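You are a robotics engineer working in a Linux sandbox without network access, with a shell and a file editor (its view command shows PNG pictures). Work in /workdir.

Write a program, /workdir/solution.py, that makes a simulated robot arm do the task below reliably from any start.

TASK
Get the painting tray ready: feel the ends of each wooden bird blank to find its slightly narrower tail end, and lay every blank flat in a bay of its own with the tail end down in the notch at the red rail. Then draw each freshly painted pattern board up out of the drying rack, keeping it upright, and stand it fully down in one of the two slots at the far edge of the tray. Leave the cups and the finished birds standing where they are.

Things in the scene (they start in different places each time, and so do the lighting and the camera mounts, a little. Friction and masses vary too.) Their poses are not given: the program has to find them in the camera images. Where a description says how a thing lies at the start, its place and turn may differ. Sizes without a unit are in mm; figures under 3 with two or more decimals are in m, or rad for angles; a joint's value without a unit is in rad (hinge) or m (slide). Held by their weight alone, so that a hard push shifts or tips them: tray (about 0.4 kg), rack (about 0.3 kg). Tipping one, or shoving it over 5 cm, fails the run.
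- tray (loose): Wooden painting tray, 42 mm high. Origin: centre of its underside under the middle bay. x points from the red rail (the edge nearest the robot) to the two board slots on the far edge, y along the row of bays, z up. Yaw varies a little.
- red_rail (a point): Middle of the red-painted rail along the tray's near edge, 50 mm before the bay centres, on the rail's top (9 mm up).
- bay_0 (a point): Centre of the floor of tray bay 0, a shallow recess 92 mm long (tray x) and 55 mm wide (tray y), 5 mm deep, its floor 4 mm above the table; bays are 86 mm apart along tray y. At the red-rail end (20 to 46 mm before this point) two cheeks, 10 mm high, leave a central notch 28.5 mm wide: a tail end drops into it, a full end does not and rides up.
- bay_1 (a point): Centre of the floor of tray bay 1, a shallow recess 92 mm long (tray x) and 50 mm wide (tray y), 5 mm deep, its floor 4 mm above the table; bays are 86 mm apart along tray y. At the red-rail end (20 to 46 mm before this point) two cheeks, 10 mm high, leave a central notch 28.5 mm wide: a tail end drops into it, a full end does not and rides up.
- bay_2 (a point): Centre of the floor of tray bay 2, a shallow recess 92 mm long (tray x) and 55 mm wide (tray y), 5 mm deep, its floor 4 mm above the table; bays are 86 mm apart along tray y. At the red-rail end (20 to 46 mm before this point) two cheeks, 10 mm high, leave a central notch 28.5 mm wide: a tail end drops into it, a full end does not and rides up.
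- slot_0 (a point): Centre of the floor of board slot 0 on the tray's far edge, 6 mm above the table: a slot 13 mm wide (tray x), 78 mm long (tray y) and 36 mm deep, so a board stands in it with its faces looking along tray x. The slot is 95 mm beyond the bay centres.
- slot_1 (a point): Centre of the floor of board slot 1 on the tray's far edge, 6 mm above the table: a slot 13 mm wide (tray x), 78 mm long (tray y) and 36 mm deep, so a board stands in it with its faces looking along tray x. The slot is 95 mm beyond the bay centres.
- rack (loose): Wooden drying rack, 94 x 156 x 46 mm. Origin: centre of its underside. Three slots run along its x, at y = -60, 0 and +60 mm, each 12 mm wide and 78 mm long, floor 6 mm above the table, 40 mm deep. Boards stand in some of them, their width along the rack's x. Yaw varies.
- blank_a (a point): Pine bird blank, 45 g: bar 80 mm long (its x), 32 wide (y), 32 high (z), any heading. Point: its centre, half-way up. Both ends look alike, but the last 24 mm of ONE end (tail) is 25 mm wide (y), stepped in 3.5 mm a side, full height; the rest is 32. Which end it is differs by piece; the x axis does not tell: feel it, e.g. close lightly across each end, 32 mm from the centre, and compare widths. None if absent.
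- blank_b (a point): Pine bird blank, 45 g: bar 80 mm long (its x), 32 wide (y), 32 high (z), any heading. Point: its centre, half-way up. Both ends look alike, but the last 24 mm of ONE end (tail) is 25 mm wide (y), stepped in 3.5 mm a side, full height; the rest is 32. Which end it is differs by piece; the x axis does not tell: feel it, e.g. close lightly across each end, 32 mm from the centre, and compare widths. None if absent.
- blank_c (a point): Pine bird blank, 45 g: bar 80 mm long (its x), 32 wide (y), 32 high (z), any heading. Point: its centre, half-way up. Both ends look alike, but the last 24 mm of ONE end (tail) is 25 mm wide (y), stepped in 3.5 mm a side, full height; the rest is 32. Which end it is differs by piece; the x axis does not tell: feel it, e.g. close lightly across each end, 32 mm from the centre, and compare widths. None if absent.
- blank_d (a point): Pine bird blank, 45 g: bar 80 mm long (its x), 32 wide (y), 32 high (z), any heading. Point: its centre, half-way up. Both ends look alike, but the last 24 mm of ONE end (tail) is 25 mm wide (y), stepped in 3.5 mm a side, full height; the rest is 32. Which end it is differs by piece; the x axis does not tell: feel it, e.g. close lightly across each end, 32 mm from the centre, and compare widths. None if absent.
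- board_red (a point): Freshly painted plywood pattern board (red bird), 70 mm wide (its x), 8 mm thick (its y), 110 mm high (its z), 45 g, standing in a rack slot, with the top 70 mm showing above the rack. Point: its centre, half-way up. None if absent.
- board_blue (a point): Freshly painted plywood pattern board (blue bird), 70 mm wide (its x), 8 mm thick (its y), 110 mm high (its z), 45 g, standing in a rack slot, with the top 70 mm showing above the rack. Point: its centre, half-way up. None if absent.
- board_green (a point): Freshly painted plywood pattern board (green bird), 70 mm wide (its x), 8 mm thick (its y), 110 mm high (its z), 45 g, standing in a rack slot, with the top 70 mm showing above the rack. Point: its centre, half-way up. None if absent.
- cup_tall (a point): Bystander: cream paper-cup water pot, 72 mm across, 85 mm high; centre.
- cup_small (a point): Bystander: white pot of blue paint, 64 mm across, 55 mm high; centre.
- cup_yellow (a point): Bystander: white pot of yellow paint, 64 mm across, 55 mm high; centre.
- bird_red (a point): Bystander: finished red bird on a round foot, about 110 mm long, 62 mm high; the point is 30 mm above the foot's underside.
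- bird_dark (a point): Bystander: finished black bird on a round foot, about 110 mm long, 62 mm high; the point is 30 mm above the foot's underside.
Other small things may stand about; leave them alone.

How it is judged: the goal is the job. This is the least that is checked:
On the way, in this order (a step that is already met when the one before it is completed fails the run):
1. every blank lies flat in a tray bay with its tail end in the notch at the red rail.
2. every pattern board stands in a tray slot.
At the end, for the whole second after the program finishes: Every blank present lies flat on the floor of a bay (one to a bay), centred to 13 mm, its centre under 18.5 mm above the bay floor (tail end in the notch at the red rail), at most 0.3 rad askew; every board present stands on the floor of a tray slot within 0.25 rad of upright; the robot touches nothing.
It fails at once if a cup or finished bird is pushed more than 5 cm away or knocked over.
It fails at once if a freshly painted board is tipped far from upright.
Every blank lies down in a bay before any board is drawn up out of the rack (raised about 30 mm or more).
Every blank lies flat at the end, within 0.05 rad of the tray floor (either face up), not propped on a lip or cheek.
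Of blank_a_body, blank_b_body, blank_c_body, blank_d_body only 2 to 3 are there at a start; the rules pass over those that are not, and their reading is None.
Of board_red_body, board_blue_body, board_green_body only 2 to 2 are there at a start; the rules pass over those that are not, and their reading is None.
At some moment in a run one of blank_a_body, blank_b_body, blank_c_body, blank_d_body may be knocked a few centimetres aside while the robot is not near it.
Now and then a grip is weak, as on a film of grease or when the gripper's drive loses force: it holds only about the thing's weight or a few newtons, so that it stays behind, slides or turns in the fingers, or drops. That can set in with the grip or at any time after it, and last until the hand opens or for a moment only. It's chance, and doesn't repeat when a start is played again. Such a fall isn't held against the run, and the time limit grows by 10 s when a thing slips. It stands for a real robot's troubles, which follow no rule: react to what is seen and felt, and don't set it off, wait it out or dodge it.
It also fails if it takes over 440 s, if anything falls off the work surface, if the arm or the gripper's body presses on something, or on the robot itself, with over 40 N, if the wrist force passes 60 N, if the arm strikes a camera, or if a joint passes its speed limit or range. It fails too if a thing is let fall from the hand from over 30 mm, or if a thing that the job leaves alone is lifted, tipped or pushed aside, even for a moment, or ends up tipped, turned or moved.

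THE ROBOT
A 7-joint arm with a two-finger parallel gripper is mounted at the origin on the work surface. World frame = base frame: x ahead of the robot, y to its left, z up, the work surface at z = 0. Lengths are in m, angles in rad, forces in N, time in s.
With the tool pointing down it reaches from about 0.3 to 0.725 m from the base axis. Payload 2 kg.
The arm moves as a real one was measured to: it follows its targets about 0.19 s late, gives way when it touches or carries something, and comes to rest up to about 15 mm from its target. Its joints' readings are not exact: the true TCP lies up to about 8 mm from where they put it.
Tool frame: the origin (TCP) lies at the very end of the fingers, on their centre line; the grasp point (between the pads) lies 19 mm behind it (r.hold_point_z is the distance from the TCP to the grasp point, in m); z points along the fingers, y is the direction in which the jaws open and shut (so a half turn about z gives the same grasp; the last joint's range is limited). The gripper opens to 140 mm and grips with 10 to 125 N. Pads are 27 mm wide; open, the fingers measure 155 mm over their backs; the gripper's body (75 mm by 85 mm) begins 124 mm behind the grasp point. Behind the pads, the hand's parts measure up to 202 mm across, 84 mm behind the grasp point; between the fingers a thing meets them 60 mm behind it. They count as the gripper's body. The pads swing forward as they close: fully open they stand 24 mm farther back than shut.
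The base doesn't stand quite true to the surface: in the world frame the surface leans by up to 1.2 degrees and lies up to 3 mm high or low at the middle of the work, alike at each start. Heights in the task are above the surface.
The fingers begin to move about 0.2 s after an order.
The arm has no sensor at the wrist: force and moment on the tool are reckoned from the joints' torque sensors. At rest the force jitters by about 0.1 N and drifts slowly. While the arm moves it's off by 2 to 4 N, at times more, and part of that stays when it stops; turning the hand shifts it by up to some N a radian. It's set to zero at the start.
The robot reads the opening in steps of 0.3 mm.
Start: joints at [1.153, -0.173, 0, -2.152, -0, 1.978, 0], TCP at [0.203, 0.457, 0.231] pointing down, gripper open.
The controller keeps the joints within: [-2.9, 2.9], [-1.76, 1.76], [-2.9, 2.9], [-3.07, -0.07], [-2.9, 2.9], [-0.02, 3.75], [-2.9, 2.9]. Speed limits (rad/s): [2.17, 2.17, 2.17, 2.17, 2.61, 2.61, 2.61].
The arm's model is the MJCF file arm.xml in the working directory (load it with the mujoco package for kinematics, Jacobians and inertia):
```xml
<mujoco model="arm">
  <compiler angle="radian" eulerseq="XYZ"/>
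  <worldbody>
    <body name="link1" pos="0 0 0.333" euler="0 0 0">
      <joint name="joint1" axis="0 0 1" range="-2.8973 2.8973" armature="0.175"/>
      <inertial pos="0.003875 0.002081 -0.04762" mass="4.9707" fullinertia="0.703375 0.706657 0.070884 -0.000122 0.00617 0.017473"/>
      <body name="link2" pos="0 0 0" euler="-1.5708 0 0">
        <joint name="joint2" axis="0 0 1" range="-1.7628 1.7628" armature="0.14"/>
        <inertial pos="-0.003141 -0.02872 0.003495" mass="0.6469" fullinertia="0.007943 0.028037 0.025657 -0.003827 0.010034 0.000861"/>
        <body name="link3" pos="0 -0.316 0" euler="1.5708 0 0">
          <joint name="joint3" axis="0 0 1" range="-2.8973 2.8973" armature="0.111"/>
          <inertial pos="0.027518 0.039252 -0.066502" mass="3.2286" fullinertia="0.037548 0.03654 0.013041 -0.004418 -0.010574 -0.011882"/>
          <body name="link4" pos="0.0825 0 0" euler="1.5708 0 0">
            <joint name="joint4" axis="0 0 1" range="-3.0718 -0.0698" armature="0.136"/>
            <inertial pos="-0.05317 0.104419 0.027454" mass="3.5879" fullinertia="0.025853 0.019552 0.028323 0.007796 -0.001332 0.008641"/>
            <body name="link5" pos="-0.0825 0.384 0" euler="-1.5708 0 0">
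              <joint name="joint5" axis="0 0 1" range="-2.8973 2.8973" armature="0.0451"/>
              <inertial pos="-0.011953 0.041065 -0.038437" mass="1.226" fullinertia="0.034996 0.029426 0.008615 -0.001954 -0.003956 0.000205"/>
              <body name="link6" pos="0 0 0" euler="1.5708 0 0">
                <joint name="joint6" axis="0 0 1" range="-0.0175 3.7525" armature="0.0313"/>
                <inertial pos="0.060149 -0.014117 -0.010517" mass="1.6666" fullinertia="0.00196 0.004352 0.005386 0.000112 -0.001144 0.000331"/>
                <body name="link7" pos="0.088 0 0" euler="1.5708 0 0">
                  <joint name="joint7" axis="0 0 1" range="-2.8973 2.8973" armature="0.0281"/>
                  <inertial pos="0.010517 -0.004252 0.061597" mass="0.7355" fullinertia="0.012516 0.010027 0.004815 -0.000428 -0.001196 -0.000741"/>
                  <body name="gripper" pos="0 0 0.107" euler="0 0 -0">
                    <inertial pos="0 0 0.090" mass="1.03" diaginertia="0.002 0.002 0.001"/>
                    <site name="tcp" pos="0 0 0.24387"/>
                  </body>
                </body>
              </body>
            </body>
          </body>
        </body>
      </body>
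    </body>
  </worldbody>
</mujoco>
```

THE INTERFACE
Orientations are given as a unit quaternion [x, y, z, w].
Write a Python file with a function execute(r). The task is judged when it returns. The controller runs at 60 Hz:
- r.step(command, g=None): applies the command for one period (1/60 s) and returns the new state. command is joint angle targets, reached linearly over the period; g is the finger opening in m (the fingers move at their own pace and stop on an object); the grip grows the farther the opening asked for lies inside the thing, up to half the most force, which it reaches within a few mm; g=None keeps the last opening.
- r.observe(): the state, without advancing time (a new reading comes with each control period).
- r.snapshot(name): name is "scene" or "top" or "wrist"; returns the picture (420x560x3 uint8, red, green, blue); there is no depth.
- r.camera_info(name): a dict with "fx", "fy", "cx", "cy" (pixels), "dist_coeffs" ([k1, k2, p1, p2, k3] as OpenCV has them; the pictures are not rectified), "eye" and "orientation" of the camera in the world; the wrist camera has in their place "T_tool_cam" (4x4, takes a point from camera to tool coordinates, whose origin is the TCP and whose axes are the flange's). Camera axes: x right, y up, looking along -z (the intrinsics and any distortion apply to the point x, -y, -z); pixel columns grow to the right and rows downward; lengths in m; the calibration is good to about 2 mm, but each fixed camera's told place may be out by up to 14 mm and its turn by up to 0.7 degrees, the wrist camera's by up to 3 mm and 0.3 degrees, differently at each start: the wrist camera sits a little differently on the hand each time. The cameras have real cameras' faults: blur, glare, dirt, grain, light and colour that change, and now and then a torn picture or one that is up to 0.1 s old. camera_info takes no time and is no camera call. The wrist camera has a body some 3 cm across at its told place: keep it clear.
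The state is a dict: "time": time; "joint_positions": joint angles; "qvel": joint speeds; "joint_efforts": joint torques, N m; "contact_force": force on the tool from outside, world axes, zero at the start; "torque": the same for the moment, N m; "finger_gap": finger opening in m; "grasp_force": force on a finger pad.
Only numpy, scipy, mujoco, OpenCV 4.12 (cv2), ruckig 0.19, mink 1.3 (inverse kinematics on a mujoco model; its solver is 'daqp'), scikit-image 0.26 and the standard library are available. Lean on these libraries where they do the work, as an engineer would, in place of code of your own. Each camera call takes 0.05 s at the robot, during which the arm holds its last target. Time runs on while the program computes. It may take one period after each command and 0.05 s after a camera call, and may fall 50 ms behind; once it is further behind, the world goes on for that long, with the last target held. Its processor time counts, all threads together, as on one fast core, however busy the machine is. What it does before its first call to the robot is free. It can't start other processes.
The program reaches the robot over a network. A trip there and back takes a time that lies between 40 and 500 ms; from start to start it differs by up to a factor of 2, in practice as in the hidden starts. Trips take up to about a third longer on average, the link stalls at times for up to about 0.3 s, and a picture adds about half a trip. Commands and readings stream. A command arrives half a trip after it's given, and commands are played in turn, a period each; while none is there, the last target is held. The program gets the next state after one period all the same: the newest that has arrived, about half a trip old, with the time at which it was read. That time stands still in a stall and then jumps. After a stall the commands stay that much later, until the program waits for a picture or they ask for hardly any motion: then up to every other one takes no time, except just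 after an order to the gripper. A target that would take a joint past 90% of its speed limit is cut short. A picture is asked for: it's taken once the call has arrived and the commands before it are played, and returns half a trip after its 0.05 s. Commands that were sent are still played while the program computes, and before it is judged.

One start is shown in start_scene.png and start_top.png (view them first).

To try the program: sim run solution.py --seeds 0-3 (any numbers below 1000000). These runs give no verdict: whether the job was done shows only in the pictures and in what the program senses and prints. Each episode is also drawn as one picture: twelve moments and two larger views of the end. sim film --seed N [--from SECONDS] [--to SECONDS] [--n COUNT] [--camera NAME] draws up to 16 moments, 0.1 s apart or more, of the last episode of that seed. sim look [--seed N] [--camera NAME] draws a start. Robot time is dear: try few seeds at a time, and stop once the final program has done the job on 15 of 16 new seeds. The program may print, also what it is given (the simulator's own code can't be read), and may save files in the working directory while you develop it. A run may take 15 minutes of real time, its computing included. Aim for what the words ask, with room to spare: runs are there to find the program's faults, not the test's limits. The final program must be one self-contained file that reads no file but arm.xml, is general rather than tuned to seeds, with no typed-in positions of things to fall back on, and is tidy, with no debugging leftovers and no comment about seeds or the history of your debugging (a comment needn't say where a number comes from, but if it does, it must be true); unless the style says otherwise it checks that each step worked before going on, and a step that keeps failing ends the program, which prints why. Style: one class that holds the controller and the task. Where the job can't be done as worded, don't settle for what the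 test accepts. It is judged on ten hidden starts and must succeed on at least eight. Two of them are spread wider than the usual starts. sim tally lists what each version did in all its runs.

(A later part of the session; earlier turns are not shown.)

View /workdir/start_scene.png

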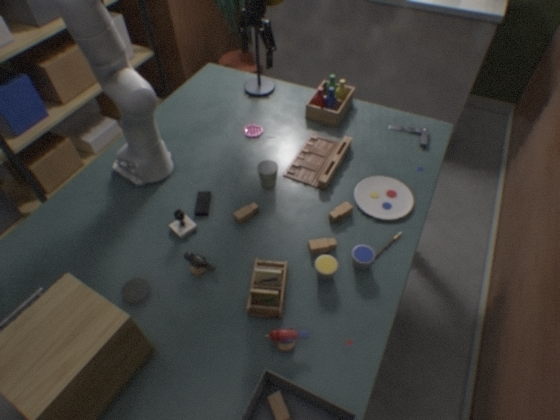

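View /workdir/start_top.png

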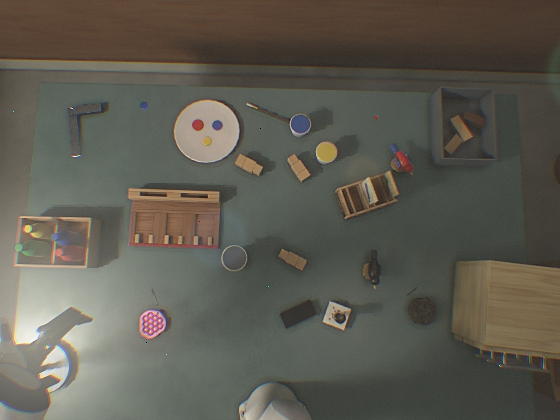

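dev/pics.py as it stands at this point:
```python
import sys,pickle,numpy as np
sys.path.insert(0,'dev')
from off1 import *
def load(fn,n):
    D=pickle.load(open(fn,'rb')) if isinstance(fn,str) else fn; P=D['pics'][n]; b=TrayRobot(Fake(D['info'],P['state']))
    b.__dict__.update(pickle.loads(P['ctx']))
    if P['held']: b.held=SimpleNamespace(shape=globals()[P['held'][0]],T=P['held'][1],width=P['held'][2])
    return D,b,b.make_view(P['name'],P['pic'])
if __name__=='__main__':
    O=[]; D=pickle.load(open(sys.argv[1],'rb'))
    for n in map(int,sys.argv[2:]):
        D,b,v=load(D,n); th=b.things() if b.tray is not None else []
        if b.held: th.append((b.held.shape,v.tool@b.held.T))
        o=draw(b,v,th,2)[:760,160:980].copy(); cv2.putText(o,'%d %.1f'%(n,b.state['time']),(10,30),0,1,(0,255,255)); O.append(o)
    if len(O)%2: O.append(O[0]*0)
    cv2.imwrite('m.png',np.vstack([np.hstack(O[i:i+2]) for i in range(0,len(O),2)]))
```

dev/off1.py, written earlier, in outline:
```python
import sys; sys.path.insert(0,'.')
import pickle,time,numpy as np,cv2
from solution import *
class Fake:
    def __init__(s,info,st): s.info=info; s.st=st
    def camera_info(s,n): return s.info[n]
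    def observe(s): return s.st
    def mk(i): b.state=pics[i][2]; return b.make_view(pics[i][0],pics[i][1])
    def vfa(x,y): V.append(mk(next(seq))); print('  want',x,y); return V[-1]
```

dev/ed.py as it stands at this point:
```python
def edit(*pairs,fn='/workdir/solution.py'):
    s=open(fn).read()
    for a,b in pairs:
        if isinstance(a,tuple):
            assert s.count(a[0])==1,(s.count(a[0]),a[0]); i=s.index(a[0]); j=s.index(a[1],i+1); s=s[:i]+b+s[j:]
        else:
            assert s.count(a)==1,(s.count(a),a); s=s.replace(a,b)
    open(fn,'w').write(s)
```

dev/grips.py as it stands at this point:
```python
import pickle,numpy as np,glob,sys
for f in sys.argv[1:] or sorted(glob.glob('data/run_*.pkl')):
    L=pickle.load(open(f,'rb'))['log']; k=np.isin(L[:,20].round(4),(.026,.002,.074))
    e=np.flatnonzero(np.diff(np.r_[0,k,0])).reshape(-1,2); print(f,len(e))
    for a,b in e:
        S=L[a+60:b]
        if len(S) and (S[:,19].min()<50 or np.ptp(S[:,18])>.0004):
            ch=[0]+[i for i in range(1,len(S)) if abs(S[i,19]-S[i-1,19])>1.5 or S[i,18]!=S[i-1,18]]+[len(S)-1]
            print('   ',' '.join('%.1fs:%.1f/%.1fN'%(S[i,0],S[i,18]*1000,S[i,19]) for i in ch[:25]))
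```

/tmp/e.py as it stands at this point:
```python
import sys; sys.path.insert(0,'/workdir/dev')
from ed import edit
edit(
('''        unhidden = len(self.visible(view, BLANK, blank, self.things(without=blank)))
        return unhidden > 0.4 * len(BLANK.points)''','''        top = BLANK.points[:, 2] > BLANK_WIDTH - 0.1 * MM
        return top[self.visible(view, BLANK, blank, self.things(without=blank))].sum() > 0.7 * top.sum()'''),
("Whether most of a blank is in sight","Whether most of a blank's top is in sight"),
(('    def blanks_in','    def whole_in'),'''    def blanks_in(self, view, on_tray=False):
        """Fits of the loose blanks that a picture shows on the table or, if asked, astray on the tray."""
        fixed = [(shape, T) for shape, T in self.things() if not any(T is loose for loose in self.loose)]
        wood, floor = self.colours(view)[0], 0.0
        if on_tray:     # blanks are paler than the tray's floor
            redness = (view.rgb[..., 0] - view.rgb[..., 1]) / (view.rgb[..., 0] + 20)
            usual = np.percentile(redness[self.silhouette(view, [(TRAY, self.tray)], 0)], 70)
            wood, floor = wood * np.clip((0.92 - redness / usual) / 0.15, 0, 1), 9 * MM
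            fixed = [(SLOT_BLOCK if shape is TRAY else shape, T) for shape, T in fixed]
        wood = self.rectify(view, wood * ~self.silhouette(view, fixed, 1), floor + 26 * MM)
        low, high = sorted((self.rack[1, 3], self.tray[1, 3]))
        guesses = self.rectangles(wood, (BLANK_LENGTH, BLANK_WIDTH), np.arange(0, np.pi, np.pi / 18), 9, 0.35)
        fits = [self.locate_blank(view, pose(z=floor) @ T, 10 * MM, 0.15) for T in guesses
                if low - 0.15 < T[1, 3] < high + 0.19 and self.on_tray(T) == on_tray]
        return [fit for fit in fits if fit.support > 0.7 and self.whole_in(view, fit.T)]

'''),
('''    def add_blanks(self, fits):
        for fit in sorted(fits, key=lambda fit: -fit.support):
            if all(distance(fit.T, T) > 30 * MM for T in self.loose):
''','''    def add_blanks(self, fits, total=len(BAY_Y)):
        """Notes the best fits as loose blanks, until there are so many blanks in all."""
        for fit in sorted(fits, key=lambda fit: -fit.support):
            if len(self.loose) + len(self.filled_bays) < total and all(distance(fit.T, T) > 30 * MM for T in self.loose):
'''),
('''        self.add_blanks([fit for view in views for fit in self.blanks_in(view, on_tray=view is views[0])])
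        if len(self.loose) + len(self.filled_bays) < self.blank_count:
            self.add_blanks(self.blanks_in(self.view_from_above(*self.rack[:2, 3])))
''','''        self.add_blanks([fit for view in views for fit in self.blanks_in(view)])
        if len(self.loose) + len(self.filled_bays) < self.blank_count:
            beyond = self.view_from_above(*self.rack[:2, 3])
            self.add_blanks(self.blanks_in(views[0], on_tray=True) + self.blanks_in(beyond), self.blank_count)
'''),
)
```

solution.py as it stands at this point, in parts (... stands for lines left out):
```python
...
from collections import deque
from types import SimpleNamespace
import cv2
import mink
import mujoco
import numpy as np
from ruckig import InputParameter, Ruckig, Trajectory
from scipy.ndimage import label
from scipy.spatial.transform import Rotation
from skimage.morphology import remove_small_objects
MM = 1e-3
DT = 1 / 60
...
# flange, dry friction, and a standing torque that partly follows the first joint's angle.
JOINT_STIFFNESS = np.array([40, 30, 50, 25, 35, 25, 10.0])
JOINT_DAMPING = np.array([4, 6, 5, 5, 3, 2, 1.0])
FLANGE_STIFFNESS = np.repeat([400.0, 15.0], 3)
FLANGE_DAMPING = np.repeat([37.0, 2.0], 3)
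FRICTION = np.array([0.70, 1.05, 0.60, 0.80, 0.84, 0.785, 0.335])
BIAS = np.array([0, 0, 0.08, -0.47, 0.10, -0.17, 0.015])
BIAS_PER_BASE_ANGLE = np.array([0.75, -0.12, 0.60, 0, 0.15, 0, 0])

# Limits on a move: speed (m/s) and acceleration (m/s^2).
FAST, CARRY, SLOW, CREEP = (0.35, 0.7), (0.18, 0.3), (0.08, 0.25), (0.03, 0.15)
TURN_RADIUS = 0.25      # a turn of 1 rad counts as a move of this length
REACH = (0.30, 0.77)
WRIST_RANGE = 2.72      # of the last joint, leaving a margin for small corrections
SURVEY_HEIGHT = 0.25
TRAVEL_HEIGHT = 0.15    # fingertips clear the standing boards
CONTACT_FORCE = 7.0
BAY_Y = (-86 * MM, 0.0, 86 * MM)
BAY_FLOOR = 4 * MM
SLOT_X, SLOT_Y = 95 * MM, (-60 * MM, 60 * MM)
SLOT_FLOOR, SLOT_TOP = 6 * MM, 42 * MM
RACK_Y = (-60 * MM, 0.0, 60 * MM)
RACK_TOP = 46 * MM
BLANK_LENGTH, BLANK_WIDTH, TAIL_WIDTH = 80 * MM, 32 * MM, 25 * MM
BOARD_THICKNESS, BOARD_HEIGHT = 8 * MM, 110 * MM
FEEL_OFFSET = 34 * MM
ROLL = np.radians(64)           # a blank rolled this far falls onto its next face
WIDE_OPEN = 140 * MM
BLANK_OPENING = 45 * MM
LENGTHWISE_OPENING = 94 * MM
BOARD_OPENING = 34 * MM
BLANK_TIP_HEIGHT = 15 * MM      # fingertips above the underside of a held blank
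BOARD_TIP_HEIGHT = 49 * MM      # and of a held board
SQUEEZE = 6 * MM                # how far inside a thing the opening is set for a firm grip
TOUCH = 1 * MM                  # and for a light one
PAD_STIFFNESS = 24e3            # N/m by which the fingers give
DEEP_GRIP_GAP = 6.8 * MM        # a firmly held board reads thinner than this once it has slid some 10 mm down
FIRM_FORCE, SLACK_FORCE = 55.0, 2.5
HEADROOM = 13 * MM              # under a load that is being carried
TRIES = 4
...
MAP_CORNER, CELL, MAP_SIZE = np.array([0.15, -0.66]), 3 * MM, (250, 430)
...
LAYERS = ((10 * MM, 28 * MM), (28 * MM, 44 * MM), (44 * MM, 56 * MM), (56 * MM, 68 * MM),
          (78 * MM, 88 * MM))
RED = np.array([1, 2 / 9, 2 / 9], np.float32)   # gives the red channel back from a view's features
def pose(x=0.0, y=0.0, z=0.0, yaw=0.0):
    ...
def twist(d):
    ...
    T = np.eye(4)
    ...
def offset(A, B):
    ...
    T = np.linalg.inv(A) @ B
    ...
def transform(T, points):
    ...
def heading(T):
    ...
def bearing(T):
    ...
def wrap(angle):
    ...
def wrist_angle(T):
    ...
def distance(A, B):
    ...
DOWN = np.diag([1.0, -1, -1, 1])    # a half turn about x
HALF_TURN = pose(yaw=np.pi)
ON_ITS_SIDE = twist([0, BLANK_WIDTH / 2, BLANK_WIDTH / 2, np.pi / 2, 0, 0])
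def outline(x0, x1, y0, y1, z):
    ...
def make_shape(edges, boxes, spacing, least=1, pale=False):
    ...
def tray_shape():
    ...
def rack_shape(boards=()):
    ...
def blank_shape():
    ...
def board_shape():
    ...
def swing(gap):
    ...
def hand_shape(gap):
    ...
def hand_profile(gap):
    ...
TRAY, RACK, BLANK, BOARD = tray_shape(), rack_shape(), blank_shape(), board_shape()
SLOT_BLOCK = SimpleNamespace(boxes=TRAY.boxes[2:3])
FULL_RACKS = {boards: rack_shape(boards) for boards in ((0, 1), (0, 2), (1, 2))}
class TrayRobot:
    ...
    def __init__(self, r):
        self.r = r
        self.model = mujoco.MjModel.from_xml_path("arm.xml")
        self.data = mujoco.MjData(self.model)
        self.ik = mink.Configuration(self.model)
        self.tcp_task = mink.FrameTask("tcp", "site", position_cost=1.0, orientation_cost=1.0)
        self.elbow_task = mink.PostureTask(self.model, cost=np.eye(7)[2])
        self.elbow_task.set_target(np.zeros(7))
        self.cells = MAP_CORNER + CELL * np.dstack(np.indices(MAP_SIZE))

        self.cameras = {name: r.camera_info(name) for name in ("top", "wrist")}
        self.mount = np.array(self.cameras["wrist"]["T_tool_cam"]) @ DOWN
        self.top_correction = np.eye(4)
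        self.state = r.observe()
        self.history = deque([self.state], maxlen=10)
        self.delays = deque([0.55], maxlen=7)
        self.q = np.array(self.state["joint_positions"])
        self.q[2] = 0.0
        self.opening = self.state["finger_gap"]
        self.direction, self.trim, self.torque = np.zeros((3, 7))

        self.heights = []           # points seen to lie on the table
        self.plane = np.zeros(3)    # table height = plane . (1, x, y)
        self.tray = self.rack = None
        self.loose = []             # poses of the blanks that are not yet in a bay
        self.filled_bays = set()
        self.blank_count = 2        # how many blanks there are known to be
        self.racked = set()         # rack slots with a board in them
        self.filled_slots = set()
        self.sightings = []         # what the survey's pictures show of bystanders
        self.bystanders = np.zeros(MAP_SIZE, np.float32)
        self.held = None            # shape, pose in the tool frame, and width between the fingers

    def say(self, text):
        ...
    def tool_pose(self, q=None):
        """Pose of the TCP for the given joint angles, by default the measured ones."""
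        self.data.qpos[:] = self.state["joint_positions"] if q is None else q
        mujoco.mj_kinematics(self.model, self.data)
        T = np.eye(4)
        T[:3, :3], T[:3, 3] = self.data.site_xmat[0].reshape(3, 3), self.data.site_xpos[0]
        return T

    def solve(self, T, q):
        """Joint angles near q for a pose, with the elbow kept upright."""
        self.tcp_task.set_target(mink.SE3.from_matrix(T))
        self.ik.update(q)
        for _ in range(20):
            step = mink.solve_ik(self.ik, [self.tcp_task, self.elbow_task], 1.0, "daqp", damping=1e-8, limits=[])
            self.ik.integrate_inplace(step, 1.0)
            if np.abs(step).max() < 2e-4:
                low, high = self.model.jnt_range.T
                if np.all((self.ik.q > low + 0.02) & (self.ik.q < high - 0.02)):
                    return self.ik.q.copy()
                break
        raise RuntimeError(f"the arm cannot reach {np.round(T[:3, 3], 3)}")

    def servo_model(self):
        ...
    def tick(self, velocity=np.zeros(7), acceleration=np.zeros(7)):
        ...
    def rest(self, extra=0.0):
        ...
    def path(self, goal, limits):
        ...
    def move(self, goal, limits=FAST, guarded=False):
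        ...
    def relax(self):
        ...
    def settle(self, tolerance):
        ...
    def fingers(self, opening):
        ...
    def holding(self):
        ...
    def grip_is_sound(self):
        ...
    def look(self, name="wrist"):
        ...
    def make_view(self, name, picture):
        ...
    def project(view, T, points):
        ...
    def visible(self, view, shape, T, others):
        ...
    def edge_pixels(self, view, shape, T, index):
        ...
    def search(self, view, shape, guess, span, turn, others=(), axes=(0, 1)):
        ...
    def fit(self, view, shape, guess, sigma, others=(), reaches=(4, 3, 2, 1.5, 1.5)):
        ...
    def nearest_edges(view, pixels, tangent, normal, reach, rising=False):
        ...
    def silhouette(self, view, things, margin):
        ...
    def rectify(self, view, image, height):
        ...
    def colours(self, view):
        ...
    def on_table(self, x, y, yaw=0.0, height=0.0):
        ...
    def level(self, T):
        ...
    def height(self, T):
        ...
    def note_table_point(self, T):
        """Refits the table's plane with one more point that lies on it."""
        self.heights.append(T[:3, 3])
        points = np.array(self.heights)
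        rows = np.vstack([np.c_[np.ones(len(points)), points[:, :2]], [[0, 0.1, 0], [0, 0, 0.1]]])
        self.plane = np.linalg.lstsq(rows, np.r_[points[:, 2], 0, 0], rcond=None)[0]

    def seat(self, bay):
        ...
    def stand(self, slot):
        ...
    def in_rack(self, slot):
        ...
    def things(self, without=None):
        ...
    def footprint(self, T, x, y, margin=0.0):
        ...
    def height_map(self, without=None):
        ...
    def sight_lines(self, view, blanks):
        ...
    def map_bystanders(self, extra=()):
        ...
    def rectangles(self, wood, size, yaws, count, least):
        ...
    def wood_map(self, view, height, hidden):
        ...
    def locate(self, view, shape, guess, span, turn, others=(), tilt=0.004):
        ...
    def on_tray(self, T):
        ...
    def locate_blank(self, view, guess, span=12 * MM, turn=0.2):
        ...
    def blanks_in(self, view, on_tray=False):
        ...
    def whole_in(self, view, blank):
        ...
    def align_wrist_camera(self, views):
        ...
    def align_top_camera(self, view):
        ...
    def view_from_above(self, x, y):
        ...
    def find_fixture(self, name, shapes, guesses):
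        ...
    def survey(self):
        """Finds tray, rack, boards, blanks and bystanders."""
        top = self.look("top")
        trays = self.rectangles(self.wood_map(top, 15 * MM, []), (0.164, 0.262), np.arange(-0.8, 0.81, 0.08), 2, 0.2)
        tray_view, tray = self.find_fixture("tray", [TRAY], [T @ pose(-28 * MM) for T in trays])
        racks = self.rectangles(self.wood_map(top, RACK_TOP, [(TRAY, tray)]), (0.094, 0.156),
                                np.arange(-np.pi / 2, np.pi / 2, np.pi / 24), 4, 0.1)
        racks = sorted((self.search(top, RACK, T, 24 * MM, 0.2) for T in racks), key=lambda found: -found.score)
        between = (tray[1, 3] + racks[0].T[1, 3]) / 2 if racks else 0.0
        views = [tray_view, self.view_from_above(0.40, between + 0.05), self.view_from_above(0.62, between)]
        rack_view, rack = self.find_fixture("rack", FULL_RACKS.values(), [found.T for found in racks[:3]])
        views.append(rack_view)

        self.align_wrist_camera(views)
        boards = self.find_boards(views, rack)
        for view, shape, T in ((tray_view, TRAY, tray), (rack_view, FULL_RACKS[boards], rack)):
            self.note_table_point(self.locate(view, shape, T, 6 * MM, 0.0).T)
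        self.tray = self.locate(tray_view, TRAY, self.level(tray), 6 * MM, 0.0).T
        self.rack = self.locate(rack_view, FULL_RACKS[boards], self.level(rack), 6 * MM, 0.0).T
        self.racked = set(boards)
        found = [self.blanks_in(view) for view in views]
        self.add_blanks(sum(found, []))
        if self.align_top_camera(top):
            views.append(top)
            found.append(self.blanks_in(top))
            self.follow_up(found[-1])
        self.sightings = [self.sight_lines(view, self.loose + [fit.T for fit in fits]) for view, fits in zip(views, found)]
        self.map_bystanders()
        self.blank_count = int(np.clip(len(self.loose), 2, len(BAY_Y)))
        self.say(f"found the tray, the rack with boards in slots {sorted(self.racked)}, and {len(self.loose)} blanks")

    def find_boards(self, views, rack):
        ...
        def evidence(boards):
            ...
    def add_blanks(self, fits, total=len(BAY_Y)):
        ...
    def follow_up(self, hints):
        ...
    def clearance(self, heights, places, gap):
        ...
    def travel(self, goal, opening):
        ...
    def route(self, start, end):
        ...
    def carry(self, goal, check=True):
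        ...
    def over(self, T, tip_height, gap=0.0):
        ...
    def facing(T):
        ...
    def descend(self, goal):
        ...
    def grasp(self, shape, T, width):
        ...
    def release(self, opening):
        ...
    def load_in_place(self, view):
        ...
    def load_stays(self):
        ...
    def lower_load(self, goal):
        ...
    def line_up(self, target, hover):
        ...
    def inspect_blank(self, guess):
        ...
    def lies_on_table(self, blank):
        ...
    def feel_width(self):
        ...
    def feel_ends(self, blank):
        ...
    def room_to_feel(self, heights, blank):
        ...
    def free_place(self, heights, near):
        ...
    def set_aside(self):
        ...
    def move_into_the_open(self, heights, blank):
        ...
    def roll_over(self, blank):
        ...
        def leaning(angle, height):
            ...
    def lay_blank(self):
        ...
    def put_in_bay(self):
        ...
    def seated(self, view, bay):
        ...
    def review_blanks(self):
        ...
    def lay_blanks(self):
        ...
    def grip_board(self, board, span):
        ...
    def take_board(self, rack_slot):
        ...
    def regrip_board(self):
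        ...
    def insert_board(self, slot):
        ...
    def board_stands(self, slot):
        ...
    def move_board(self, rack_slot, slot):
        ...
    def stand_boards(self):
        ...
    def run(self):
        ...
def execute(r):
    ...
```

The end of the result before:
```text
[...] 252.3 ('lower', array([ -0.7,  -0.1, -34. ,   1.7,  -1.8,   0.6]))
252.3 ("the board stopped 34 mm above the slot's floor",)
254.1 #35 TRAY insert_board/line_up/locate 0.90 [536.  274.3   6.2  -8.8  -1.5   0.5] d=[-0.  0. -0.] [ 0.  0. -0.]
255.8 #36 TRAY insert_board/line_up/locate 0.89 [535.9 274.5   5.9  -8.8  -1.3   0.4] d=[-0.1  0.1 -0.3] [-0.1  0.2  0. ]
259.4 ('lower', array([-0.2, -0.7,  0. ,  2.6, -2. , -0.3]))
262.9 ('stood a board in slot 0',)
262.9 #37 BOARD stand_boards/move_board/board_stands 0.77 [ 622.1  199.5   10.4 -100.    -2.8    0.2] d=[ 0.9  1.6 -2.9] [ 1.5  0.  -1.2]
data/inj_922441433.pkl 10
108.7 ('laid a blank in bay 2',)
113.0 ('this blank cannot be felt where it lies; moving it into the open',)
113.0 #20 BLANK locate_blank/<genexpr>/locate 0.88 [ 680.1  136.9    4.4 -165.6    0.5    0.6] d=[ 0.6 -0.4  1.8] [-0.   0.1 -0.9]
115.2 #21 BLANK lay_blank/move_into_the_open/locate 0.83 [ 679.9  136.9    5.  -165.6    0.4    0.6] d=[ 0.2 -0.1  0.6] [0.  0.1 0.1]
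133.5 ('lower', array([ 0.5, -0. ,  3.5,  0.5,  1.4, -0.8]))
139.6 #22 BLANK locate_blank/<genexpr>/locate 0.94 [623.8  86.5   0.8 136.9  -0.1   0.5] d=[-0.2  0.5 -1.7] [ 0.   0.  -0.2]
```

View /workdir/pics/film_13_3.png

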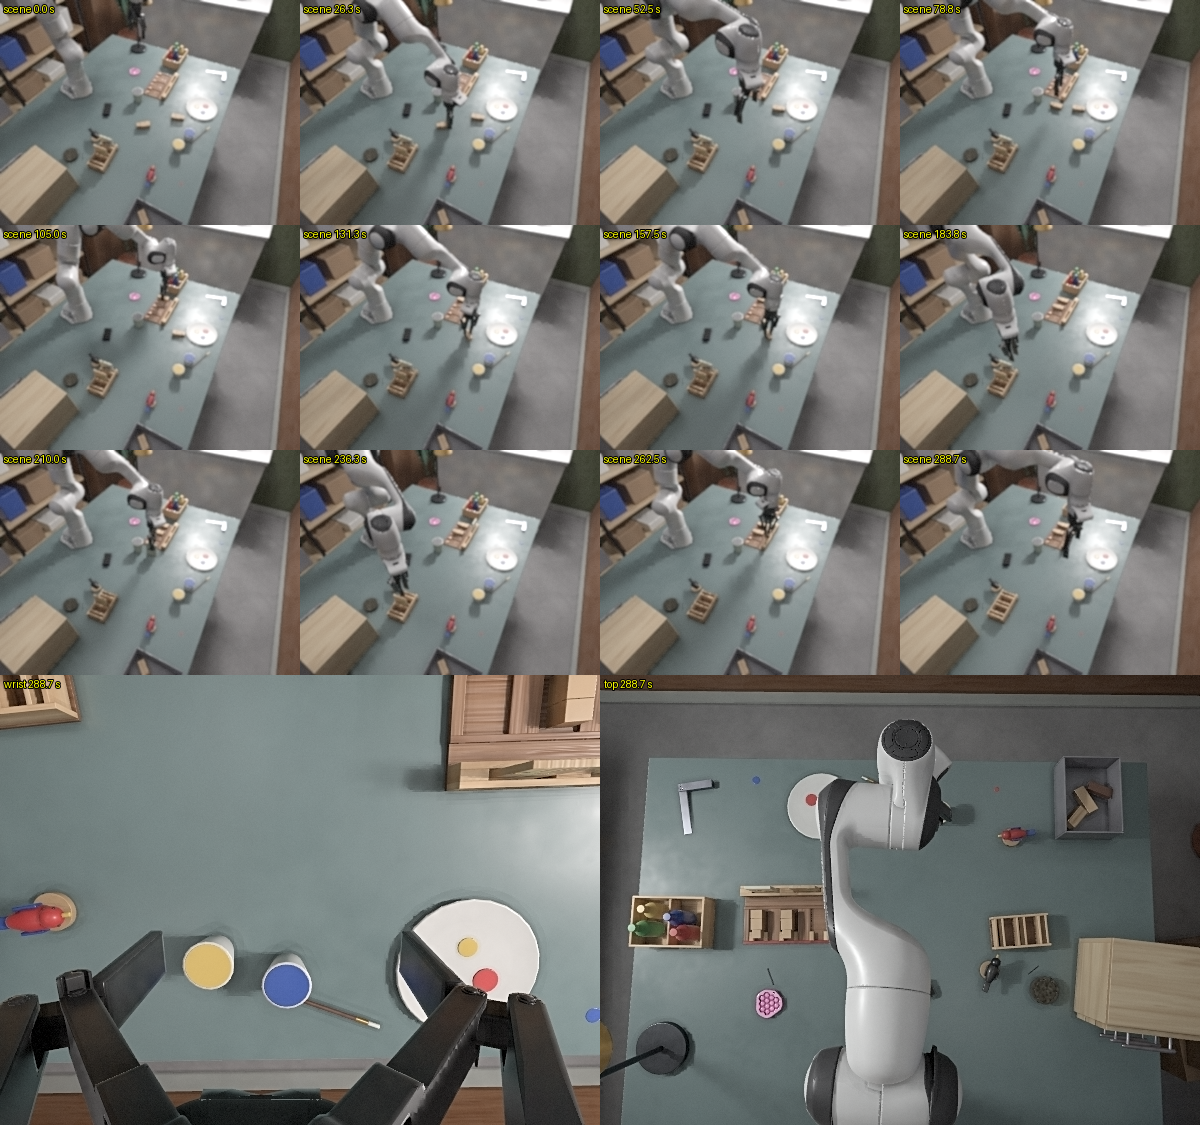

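```bash
cd /workdir; cat > dev/off9.py <<'E'
import sys; sys.path.insert(0,'dev')
from pics import *
D=pickle.load(open('data/inj_922441433.pkl','rb')); O=[]
for n in(21,29,31,36):
    D,b,v=load(D,n); F=[f for f in D['fits'] if f[0]==n]
    th=[(globals()[f[1]],f[3]) for f in F]+([(BOARD,v.tool@b.held.T)] if b.held else [])
    print(n,[offset(v.tool@DOWN,T)*1000 for s,T in th])
    O.append(draw(b,v,th,4)[600:1500,880:1330])
cv2.imwrite('m.png',np.hstack(O))
E
python dev/off9.py
```

View /workdir/m.png

```text
21 [array([ -4.3 ,   2.12, -49.42,  -4.41,   0.  ,  -6.52])]
29 [array([ -4.26,   3.02, -50.29,  -3.46,   0.  ,  -3.22])]
31 [array([ -64.65,  -93.29, -107.27,   24.34,  -20.83, 1572.24]), array([ -4.26,   0.  , -50.29,   0.  ,  -0.  ,  -0.  ])]
36 [array([ -61.46,  -92.84, -108.56,   20.31,  -22.33, 1570.39]), array([ -4.26,   0.  , -50.29,   0.  ,  -0.  ,   0.  ])]
```

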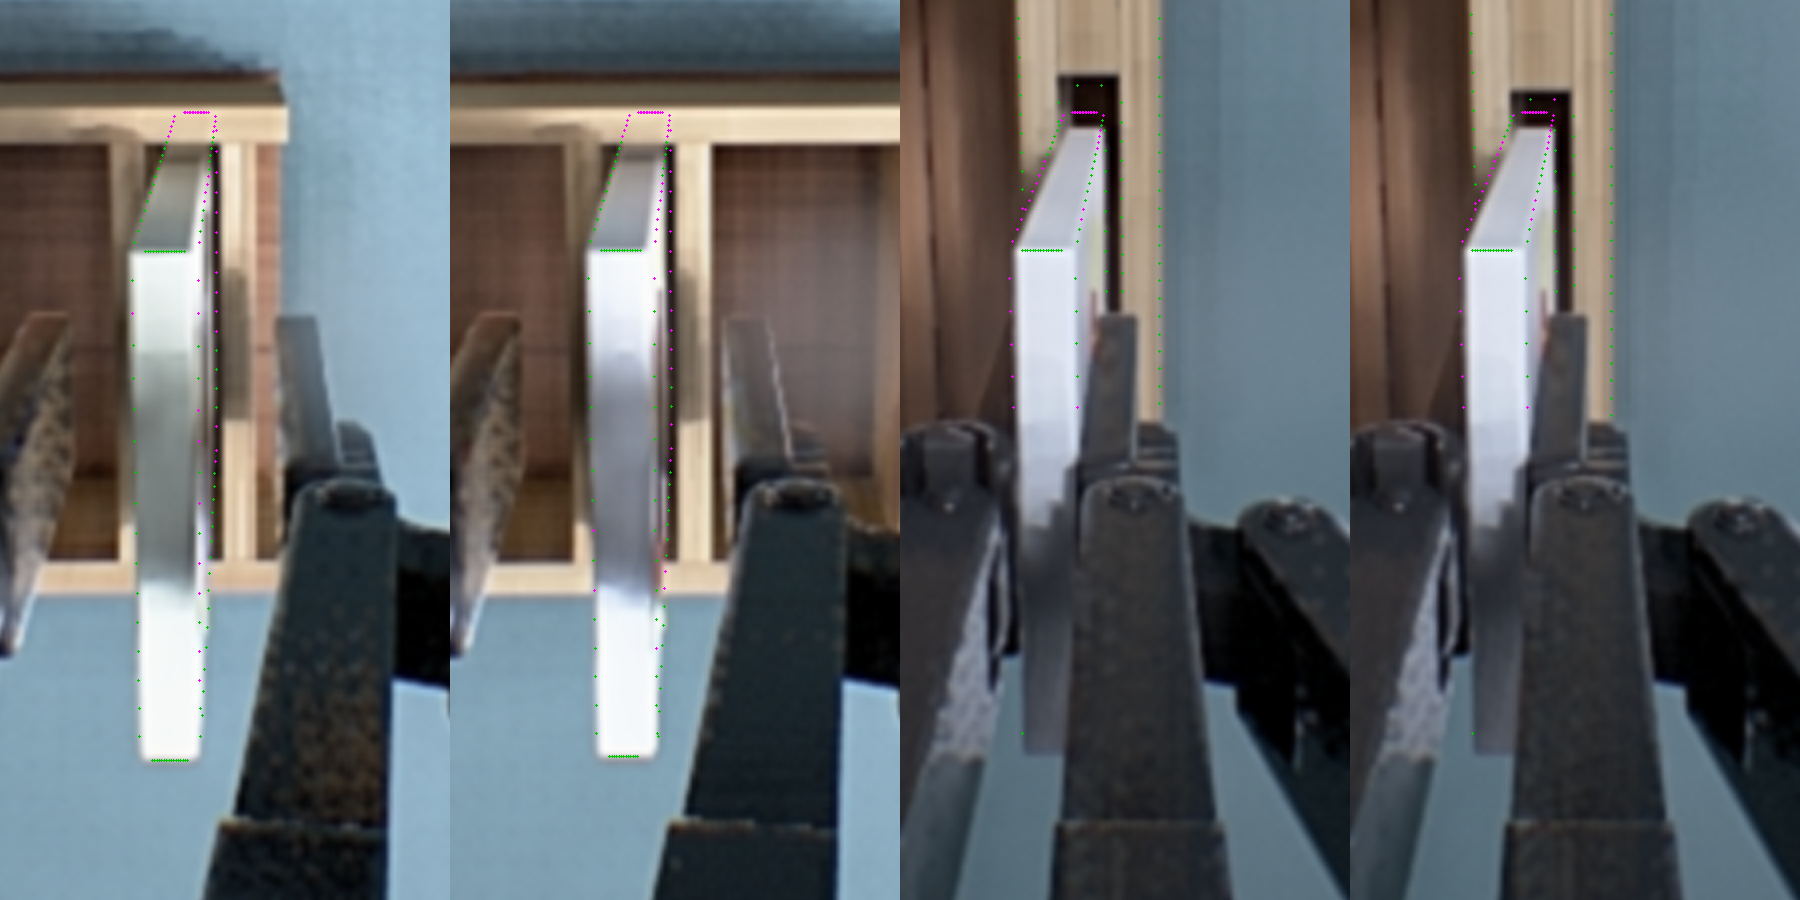

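```bash
cd /workdir; cat > dev/ba0.py <<'E'
import sys; sys.path.insert(0,'dev')
from pics import *
import glob
OUT=[]
for f in sorted(glob.glob('data/run_*.pkl'))[1:]+sorted(glob.glob('data/inj_*.pkl')):
    D=pickle.load(open(f,'rb')); last=pickle.loads(D['pics'][-1]['ctx']); obs=[]
    for n,P in enumerate(D['pics']):
        if P['name']!='wrist': continue
        D,b,v=load(D,n)
        if b.tray is None:
            b.__dict__.update(pickle.loads(D['pics'][6]['ctx'])); v=b.make_view('wrist',P['pic'])
        oth=b.things()[:-2]+([(b.held.shape,v.tool@b.held.T)] if b.held else [])
        for k,(sh,T,o) in enumerate(((TRAY,b.tray,oth),(rack_shape(b.racked),b.rack,oth[-1:] if b.held else []))):
            if len(b.visible(v,sh,T,o))<(230 if k==0 else 200): continue
            ft=b.locate(v,sh,T,.012,.03,o,tilt=.02)
            if ft.support<.72: continue
            idx=b.visible(v,sh,ft.T,o); idx=idx[sh.points[idx,2]<.05]; px,t,nr=b.edge_pixels(v,sh,ft.T,idx); g,w=b.nearest_edges(v,px,t,nr,1.5,sh.pale); ok=(abs(g)<1)&(w>.8); s=np.flatnonzero(ok)[::4]
            obs.append(dict(k=k,q=P['state']['joint_positions'],P=sh.points[idx][s],px=(px+g[:,None]*nr)[s],n=nr[s],T=ft.T,K=v.K,t=P['state']['time']))
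    OUT.append(dict(f=f,obs=obs,mount=last['mount'],tray=last['tray'],rack=last['rack'])); print(f,len(obs),sum(o['k'] for o in obs))
pickle.dump(OUT,open('data/ba.pk','wb'))
E
python dev/ba0.py
cat > dev/ba1.py <<'E'
import sys; sys.path.insert(0,'dev')
from off1 import *
from scipy.optimize import least_squares
R=pickle.load(open('data/ba.pk','rb'))
m=mujoco.MjModel.from_xml_path('arm.xml'); d=mujoco.MjData(m)
def fk(q):
    d.qpos[:]=q; mujoco.mj_kinematics(m,d); T=np.eye(4); T[:3,:3]=d.site_xmat[0].reshape(3,3); T[:3,3]=d.site_xpos[0]; return T
for r in R:
    for o in r['obs']:
        d.qpos[:]=o['q']; mujoco.mj_forward(m,d); o['g']=d.qfrc_bias.copy()
def res(r,dq,sag,pl,x):
    cam=r['mount']@twist(np.r_[0,0,0,x[:3]]); tip=transform(np.linalg.inv(r['mount']),np.array([-.011,0,-.024]))
    cam[:3,3]+=np.array([-.011,0,-.024])-transform(cam,tip)+[0,0,x[3]]
    Ts=[twist([x[4+4*k],x[5+4*k],pl@(1,x[4+4*k],x[5+4*k])+x[7+4*k]*k,pl[2],-pl[1],0])@pose(yaw=x[6+4*k]) for k in(0,1)]; out=[]
    for o in r['obs']:
        p=transform(np.linalg.inv(fk(o['q']+dq-sag*o['g'])@cam)@Ts[o['k']],o['P']); u=p[:,:2]/p[:,2:]*np.diag(o['K'])[:2]+o['K'][:2,2]
        out.append(((u-o['px'])*o['n']).sum(1)*.3)
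    return np.r_[np.concatenate(out),x[:3]/.004,x[3]/.001,x[11]/.001]
x0=lambda r:np.r_[0,0,0,0,r['tray'][:2,3],heading(r['tray']),0,r['rack'][:2,3],heading(r['rack']),0]
np.set_printoptions(precision=1,suppress=True,linewidth=200)
for r in R:
    o0=least_squares(lambda y:res(r,np.zeros(7),0,y[:3],y[3:]),np.r_[0,0,0,x0(r)],x_scale=.01)
    o=least_squares(lambda y:np.r_[res(r,y[:7],0,y[7:10],y[10:]),y[:7]/.01],np.r_[np.zeros(10),x0(r)],x_scale=.01)
    print(r['f'][5:],'rms %.2f -> %.2f'%(o0.fun.std()/.3,o.fun.std()/.3),'dq',o.x[:7]*1000,'plane',o.x[7:10]*1000,'cam',o.x[10:14]*1000)
for S in(0,1):
    o=least_squares(lambda y:np.concatenate([res(r,y[:7],S*y[10]*.01,y[7:10],y[11+12*i:23+12*i]) for i,r in enumerate(R)]+[y[:7]/.01,[y[10]/.1]]),np.concatenate([np.zeros(11)]+[x0(r) for r in R]),x_scale=.01,max_nfev=8)
    print('shared rms',o.fun.std()/.3,o.x[:11]*1000); print(o.x[11:].reshape(-1,12)[:,[0,1,2,3,11]]*1000)
E
time python dev/ba1.py
```

```text
data/run_922291365.pkl 23 6
data/run_922343777.pkl 30 10
data/run_922367068.pkl 15 5
data/run_922374016.pkl 30 10
data/run_922375649.pkl 27 7
data/run_922382950.pkl 36 20
data/inj_922441433.pkl 31 4
data/inj_922444237.pkl 31 7
run_922291365.pkl rms 1.18 -> 0.40 dq [ 0.   7.2 -0.9 -1.2  9.  -5.9  5. ] plane [-5.7  7.5 11.5] cam [ 2.8  1.2  0.7 -0. ]
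run_922343777.pkl rms 1.14 -> 0.44 dq [ 0.  12.4  2.1  0.1  9.7 -5.7  1.8] plane [-7.8  6.7  9.7] cam [ 2.  -4.9 -0.5  0. ]
run_922367068.pkl rms 0.97 -> 0.39 dq [ 0.   5.5  1.1 -5.4  8.2 -6.1  4.7] plane [-7.4  9.9  8.7] cam [ 1.  -0.5  0.7  0. ]
run_922374016.pkl rms 1.20 -> 0.41 dq [-0.   8.4 -0.3 -1.4  9.5 -4.9  4.6] plane [-6.3  5.7 10.8] cam [-1.6 -2.1  1.2  0. ]
run_922375649.pkl rms 1.14 -> 0.39 dq [-0.   4.5 -0.3 -3.9  9.3 -4.7  3.4] plane [-6.3  8.1 10.9] cam [-3.8 -2.6  0.2  0. ]
run_922382950.pkl rms 1.08 -> 0.51 dq [ 0.  11.9  2.1  0.4 11.1 -5.8  2.8] plane [-9.5  9.6 10.1] cam [1.7 1.3 0.4 0.1]
inj_922441433.pkl rms 1.46 -> 0.95 dq [-0.  17.3  4.4  4.5  9.8 -7.3 -1.7] plane [ -0.1 -11.2   8.5] cam [3.5 0.6 0.7 0.1]
inj_922444237.pkl rms 1.08 -> 0.35 dq [-0.   8.2 -0.1 -2.1  8.8 -5.3  4.2] plane [-6.4  6.3 10.4] cam [2.1 1.4 1.3 0. ]
shared rms 0.5390883916791176 [ 0.  13.5  2.1  0.9  9.6 -5.7  2.9 -6.2  2.4  9.8  0. ]
[[ 2.9  0.4  1.7  0.8 -0.6]
 [ 2.3 -4.6 -1.5 -0.1  0. ]
 [ 1.3 -1.  -1.5 -0.1  0.4]
 [-1.9 -2.2  2.5 -0.  -0.5]
 [-3.8 -2.8 -0.1  0.  -0.4]
 [ 2.6  2.   2.4 -0.5 -0.4]
 [ 3.1  1.7 -3.4 -0.1 -0.3]
 [ 2.1  1.1  1.2  0.1 -0.7]]
shared rms 0.5208985896213867 [ 0.  -5.9  2.  -5.6  9.6 -3.3  2.6 -6.1  9.7 10.6 16.2]
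[[ 2.3  0.1  1.5  0.8 -0.4]
 [ 2.1 -4.7 -1.3  0.1 -0. ]
 [ 0.6 -1.  -2.   0.1  0. ]
 [-2.1 -2.2  2.5 -0.2 -0.6]
 [-3.9 -2.8  0.   0.1 -0.3]
 [ 2.2  1.9  2.7 -0.4 -0.5]
 [ 2.9  2.  -3.1 -0.5  0.1]
 [ 1.9  1.1  1.3  0.   0. ]]

real	0m9.320s
user	0m19.550s
sys	0m0.156s
```

```bash
cd /workdir; sed -i "s/^R=pickle.load(open('data\/ba.pk','rb'))/R=[r for r in pickle.load(open('data\/ba.pk','rb')) if '1433' not in r['f']]/" dev/ba1.py; python dev/ba1.py | grep shared
cat > /tmp/e.py <<'E'
import sys; sys.path.insert(0,'/workdir/dev')
from ed import edit
edit(
('''0.15, 0, 0])
''','''0.15, 0, 0])
# True joint angles less their readings, calibrated from wrist pictures of the tray and the rack.
JOINT_OFFSETS = np.array([0, 8.3, 0.5, -2.0, 9.6, -5.6, 3.7]) * 1e-3
'''),
('self.data.qpos[:] = self.state["joint_positions"] if q is None else q','self.data.qpos[:] = JOINT_OFFSETS + (self.state["joint_positions"] if q is None else q)'),
('self.ik.update(q)','self.ik.update(q + JOINT_OFFSETS)'),
('return self.ik.q.copy()','return self.ik.q - JOINT_OFFSETS'),
('self.elbow_task.set_target(np.zeros(7))','self.elbow_task.set_target(JOINT_OFFSETS)'),
('''        rows = np.vstack([np.c_[np.ones(len(points)), points[:, :2]], [[0, 0.1, 0], [0, 0, 0.1]]])
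        self.plane = np.linalg.lstsq(rows, np.r_[points[:, 2], 0, 0], rcond=None)[0]''','''        weight = 0.3    # the tray's slope counts like heights measured this far apart
        rows = np.vstack([np.c_[np.ones(len(points)), points[:, :2]], weight * np.eye(3)[1:]])
        self.plane = np.linalg.lstsq(rows, np.r_[points[:, 2], -weight * self.tray[2, :2] * -1], rcond=None)[0]'''.replace('-weight * self.tray[2, :2] * -1','-weight * self.tray[:2, 2]')),
('''        for view, shape, T in ((tray_view, TRAY, tray), (rack_view, FULL_RACKS[boards], rack)):
            self.note_table_point(self.locate(view, shape, T, 6 * MM, 0.0).T)
        self.tray = self.locate(tray_view, TRAY, self.level(tray), 6 * MM, 0.0).T
        self.rack = self.locate(rack_view, FULL_RACKS[boards], self.level(rack), 6 * MM, 0.0).T
''','''        self.tray = self.locate(tray_view, TRAY, tray, 6 * MM, 0.0, tilt=0.02).T
        self.note_table_point(self.tray)
        self.rack = self.locate(rack_view, FULL_RACKS[boards], self.on_table(*rack[:2, 3], heading(rack)), 6 * MM, 0.0).T
        self.note_table_point(self.rack)
'''),
)
E
python /tmp/e.py
cat > dev/off10.py <<'E'
import sys; sys.path.insert(0,'dev')
from pics import *
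import glob
O=[]
for f in sys.argv[1:] or sorted(glob.glob('data/run_*.pkl'))[1:]+sorted(glob.glob('data/inj_*.pkl')):
    D=pickle.load(open(f,'rb')); b=TrayRobot(Fake(D['info'],D['pics'][0]['state'])); it=iter(range(1,99))
    def mk(i): b.state=D['pics'][i]['state']; return b.make_view(D['pics'][i]['name'],D['pics'][i]['pic'])
    b.look=lambda n:mk(0); b.view_from_above=lambda x,y:mk(next(it)); b.survey()
    print(f,b.plane*1000,show(b.tray),show(b.rack),[round(b.height(T)*1000,1) for T in b.loose],[round(b.room_to_feel(b.height_map(T),T)*1000) for T in b.loose])
    v=mk(0); a=np.dstack([b.rectify(v,v.rgb[...,k],.05) for k in(2,1,0)]).clip(0,255).astype('u1')
    h=cv2.applyColorMap((b.height_map()*2100).clip(0,255).astype('u1'),cv2.COLORMAP_TURBO)
    O.append(np.hstack([x[::-1,::-1] for x in(a,h)]))
if len(O)%2: O.append(O[0]*0)
cv2.imwrite('m.png',np.vstack([np.hstack(O[i:i+2]) for i in range(0,len(O),2)]))
E
python dev/off10.py
```

View /workdir/m.png

```text
shared rms 0.41693404435215686 [-0.  11.6  1.3 -0.   9.5 -5.6  3.8 -7.4  6.3 10.3 -0. ]
shared rms 0.3926525733368775 [ 0.  -6.7  1.5 -6.1  9.7 -3.1  3.2 -7.5 13.4 11.3 15.9]
  12.7 s  found the tray, the rack with boards in slots [0, 1], and 3 blanks
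data/run_922291365.pkl [-2.34  0.13 11.83] [452.84 232.     1.01   7.82  -0.04   0.51] [ 546.91 -253.36   -5.8    23.12   -0.03    0.66] [np.float64(-2.1), np.float64(-1.4), np.float64(-2.1)] [15, -12, 5]
  11.6 s  found the tray, the rack with boards in slots [1, 2], and 3 blanks
data/run_922343777.pkl [-11.57  17.65  13.13] [413.14 320.44   0.14  -8.12  -1.03   0.67] [ 531.35 -275.98   -6.03   10.08   -1.      0.68] [np.float64(-1.5), np.float64(-0.2), np.float64(-3.9)] [42, -13, 22]
  11.6 s  found the tray, the rack with boards in slots [1, 2], and 3 blanks
data/run_922367068.pkl [-3.42  1.89 10.71] [436.07 335.24   0.91  -3.79  -0.1    0.64] [ 590.02 -237.56   -4.77   14.08   -0.1     0.61] [np.float64(-0.9), np.float64(-3.1), np.float64(-2.9)] [49, 0, 34]
  13.2 s  found the tray, the rack with boards in slots [0, 2], and 3 blanks
data/run_922374016.pkl [-7.64  8.39 11.62] [481.49 253.01  -0.18   2.76  -0.5    0.49] [ 547.03 -328.16   -7.33   27.6    -0.48    0.51] [np.float64(-1.5), np.float64(-2.4), np.float64(-5.1)] [14, 20, 16]
  11.8 s  found the tray, the rack with boards in slots [0, 2], and 3 blanks
data/run_922375649.pkl [-6.35  6.67 12.11] [427.   278.3   -0.11  -8.02  -0.38   0.69] [ 455.32 -337.7    -7.42   22.28   -0.35    0.73] [np.float64(-2.8), np.float64(-1.7), np.float64(-2.8)] [32, 33, 38]
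  12.8 s  found the tray, the rack with boards in slots [1, 2], and 3 blanks
data/run_922382950.pkl [-13.45  20.3   12.29] [441.39 270.57   0.06  -8.2   -1.24   0.19] [ 541.48 -389.87   -8.47   14.16   -1.13    0.44] [np.float64(-0.9), np.float64(0.5), np.float64(-3.4)] [50, 20, 4]
  13.1 s  found the tray, the rack with boards in slots [1, 2], and 2 blanks
data/inj_922441433.pkl [-4.02  2.41 11.78] [527.98 277.1    1.07  -7.86  -0.12   0.45] [ 480.66 -381.04   -7.89  -16.76   -0.19    0.61] [np.float64(-3.4), np.float64(-4.5)] [38, 50]
  12.4 s  found the tray, the rack with boards in slots [1, 2], and 2 blanks
data/inj_922444237.pkl [-7.89  9.68 10.63] [448.64 300.24  -0.06   1.47  -0.55   0.49] [ 439.37 -355.35   -7.71    5.2    -0.6     0.47] [np.float64(-2.8), np.float64(1.0)] [50, -18]
```

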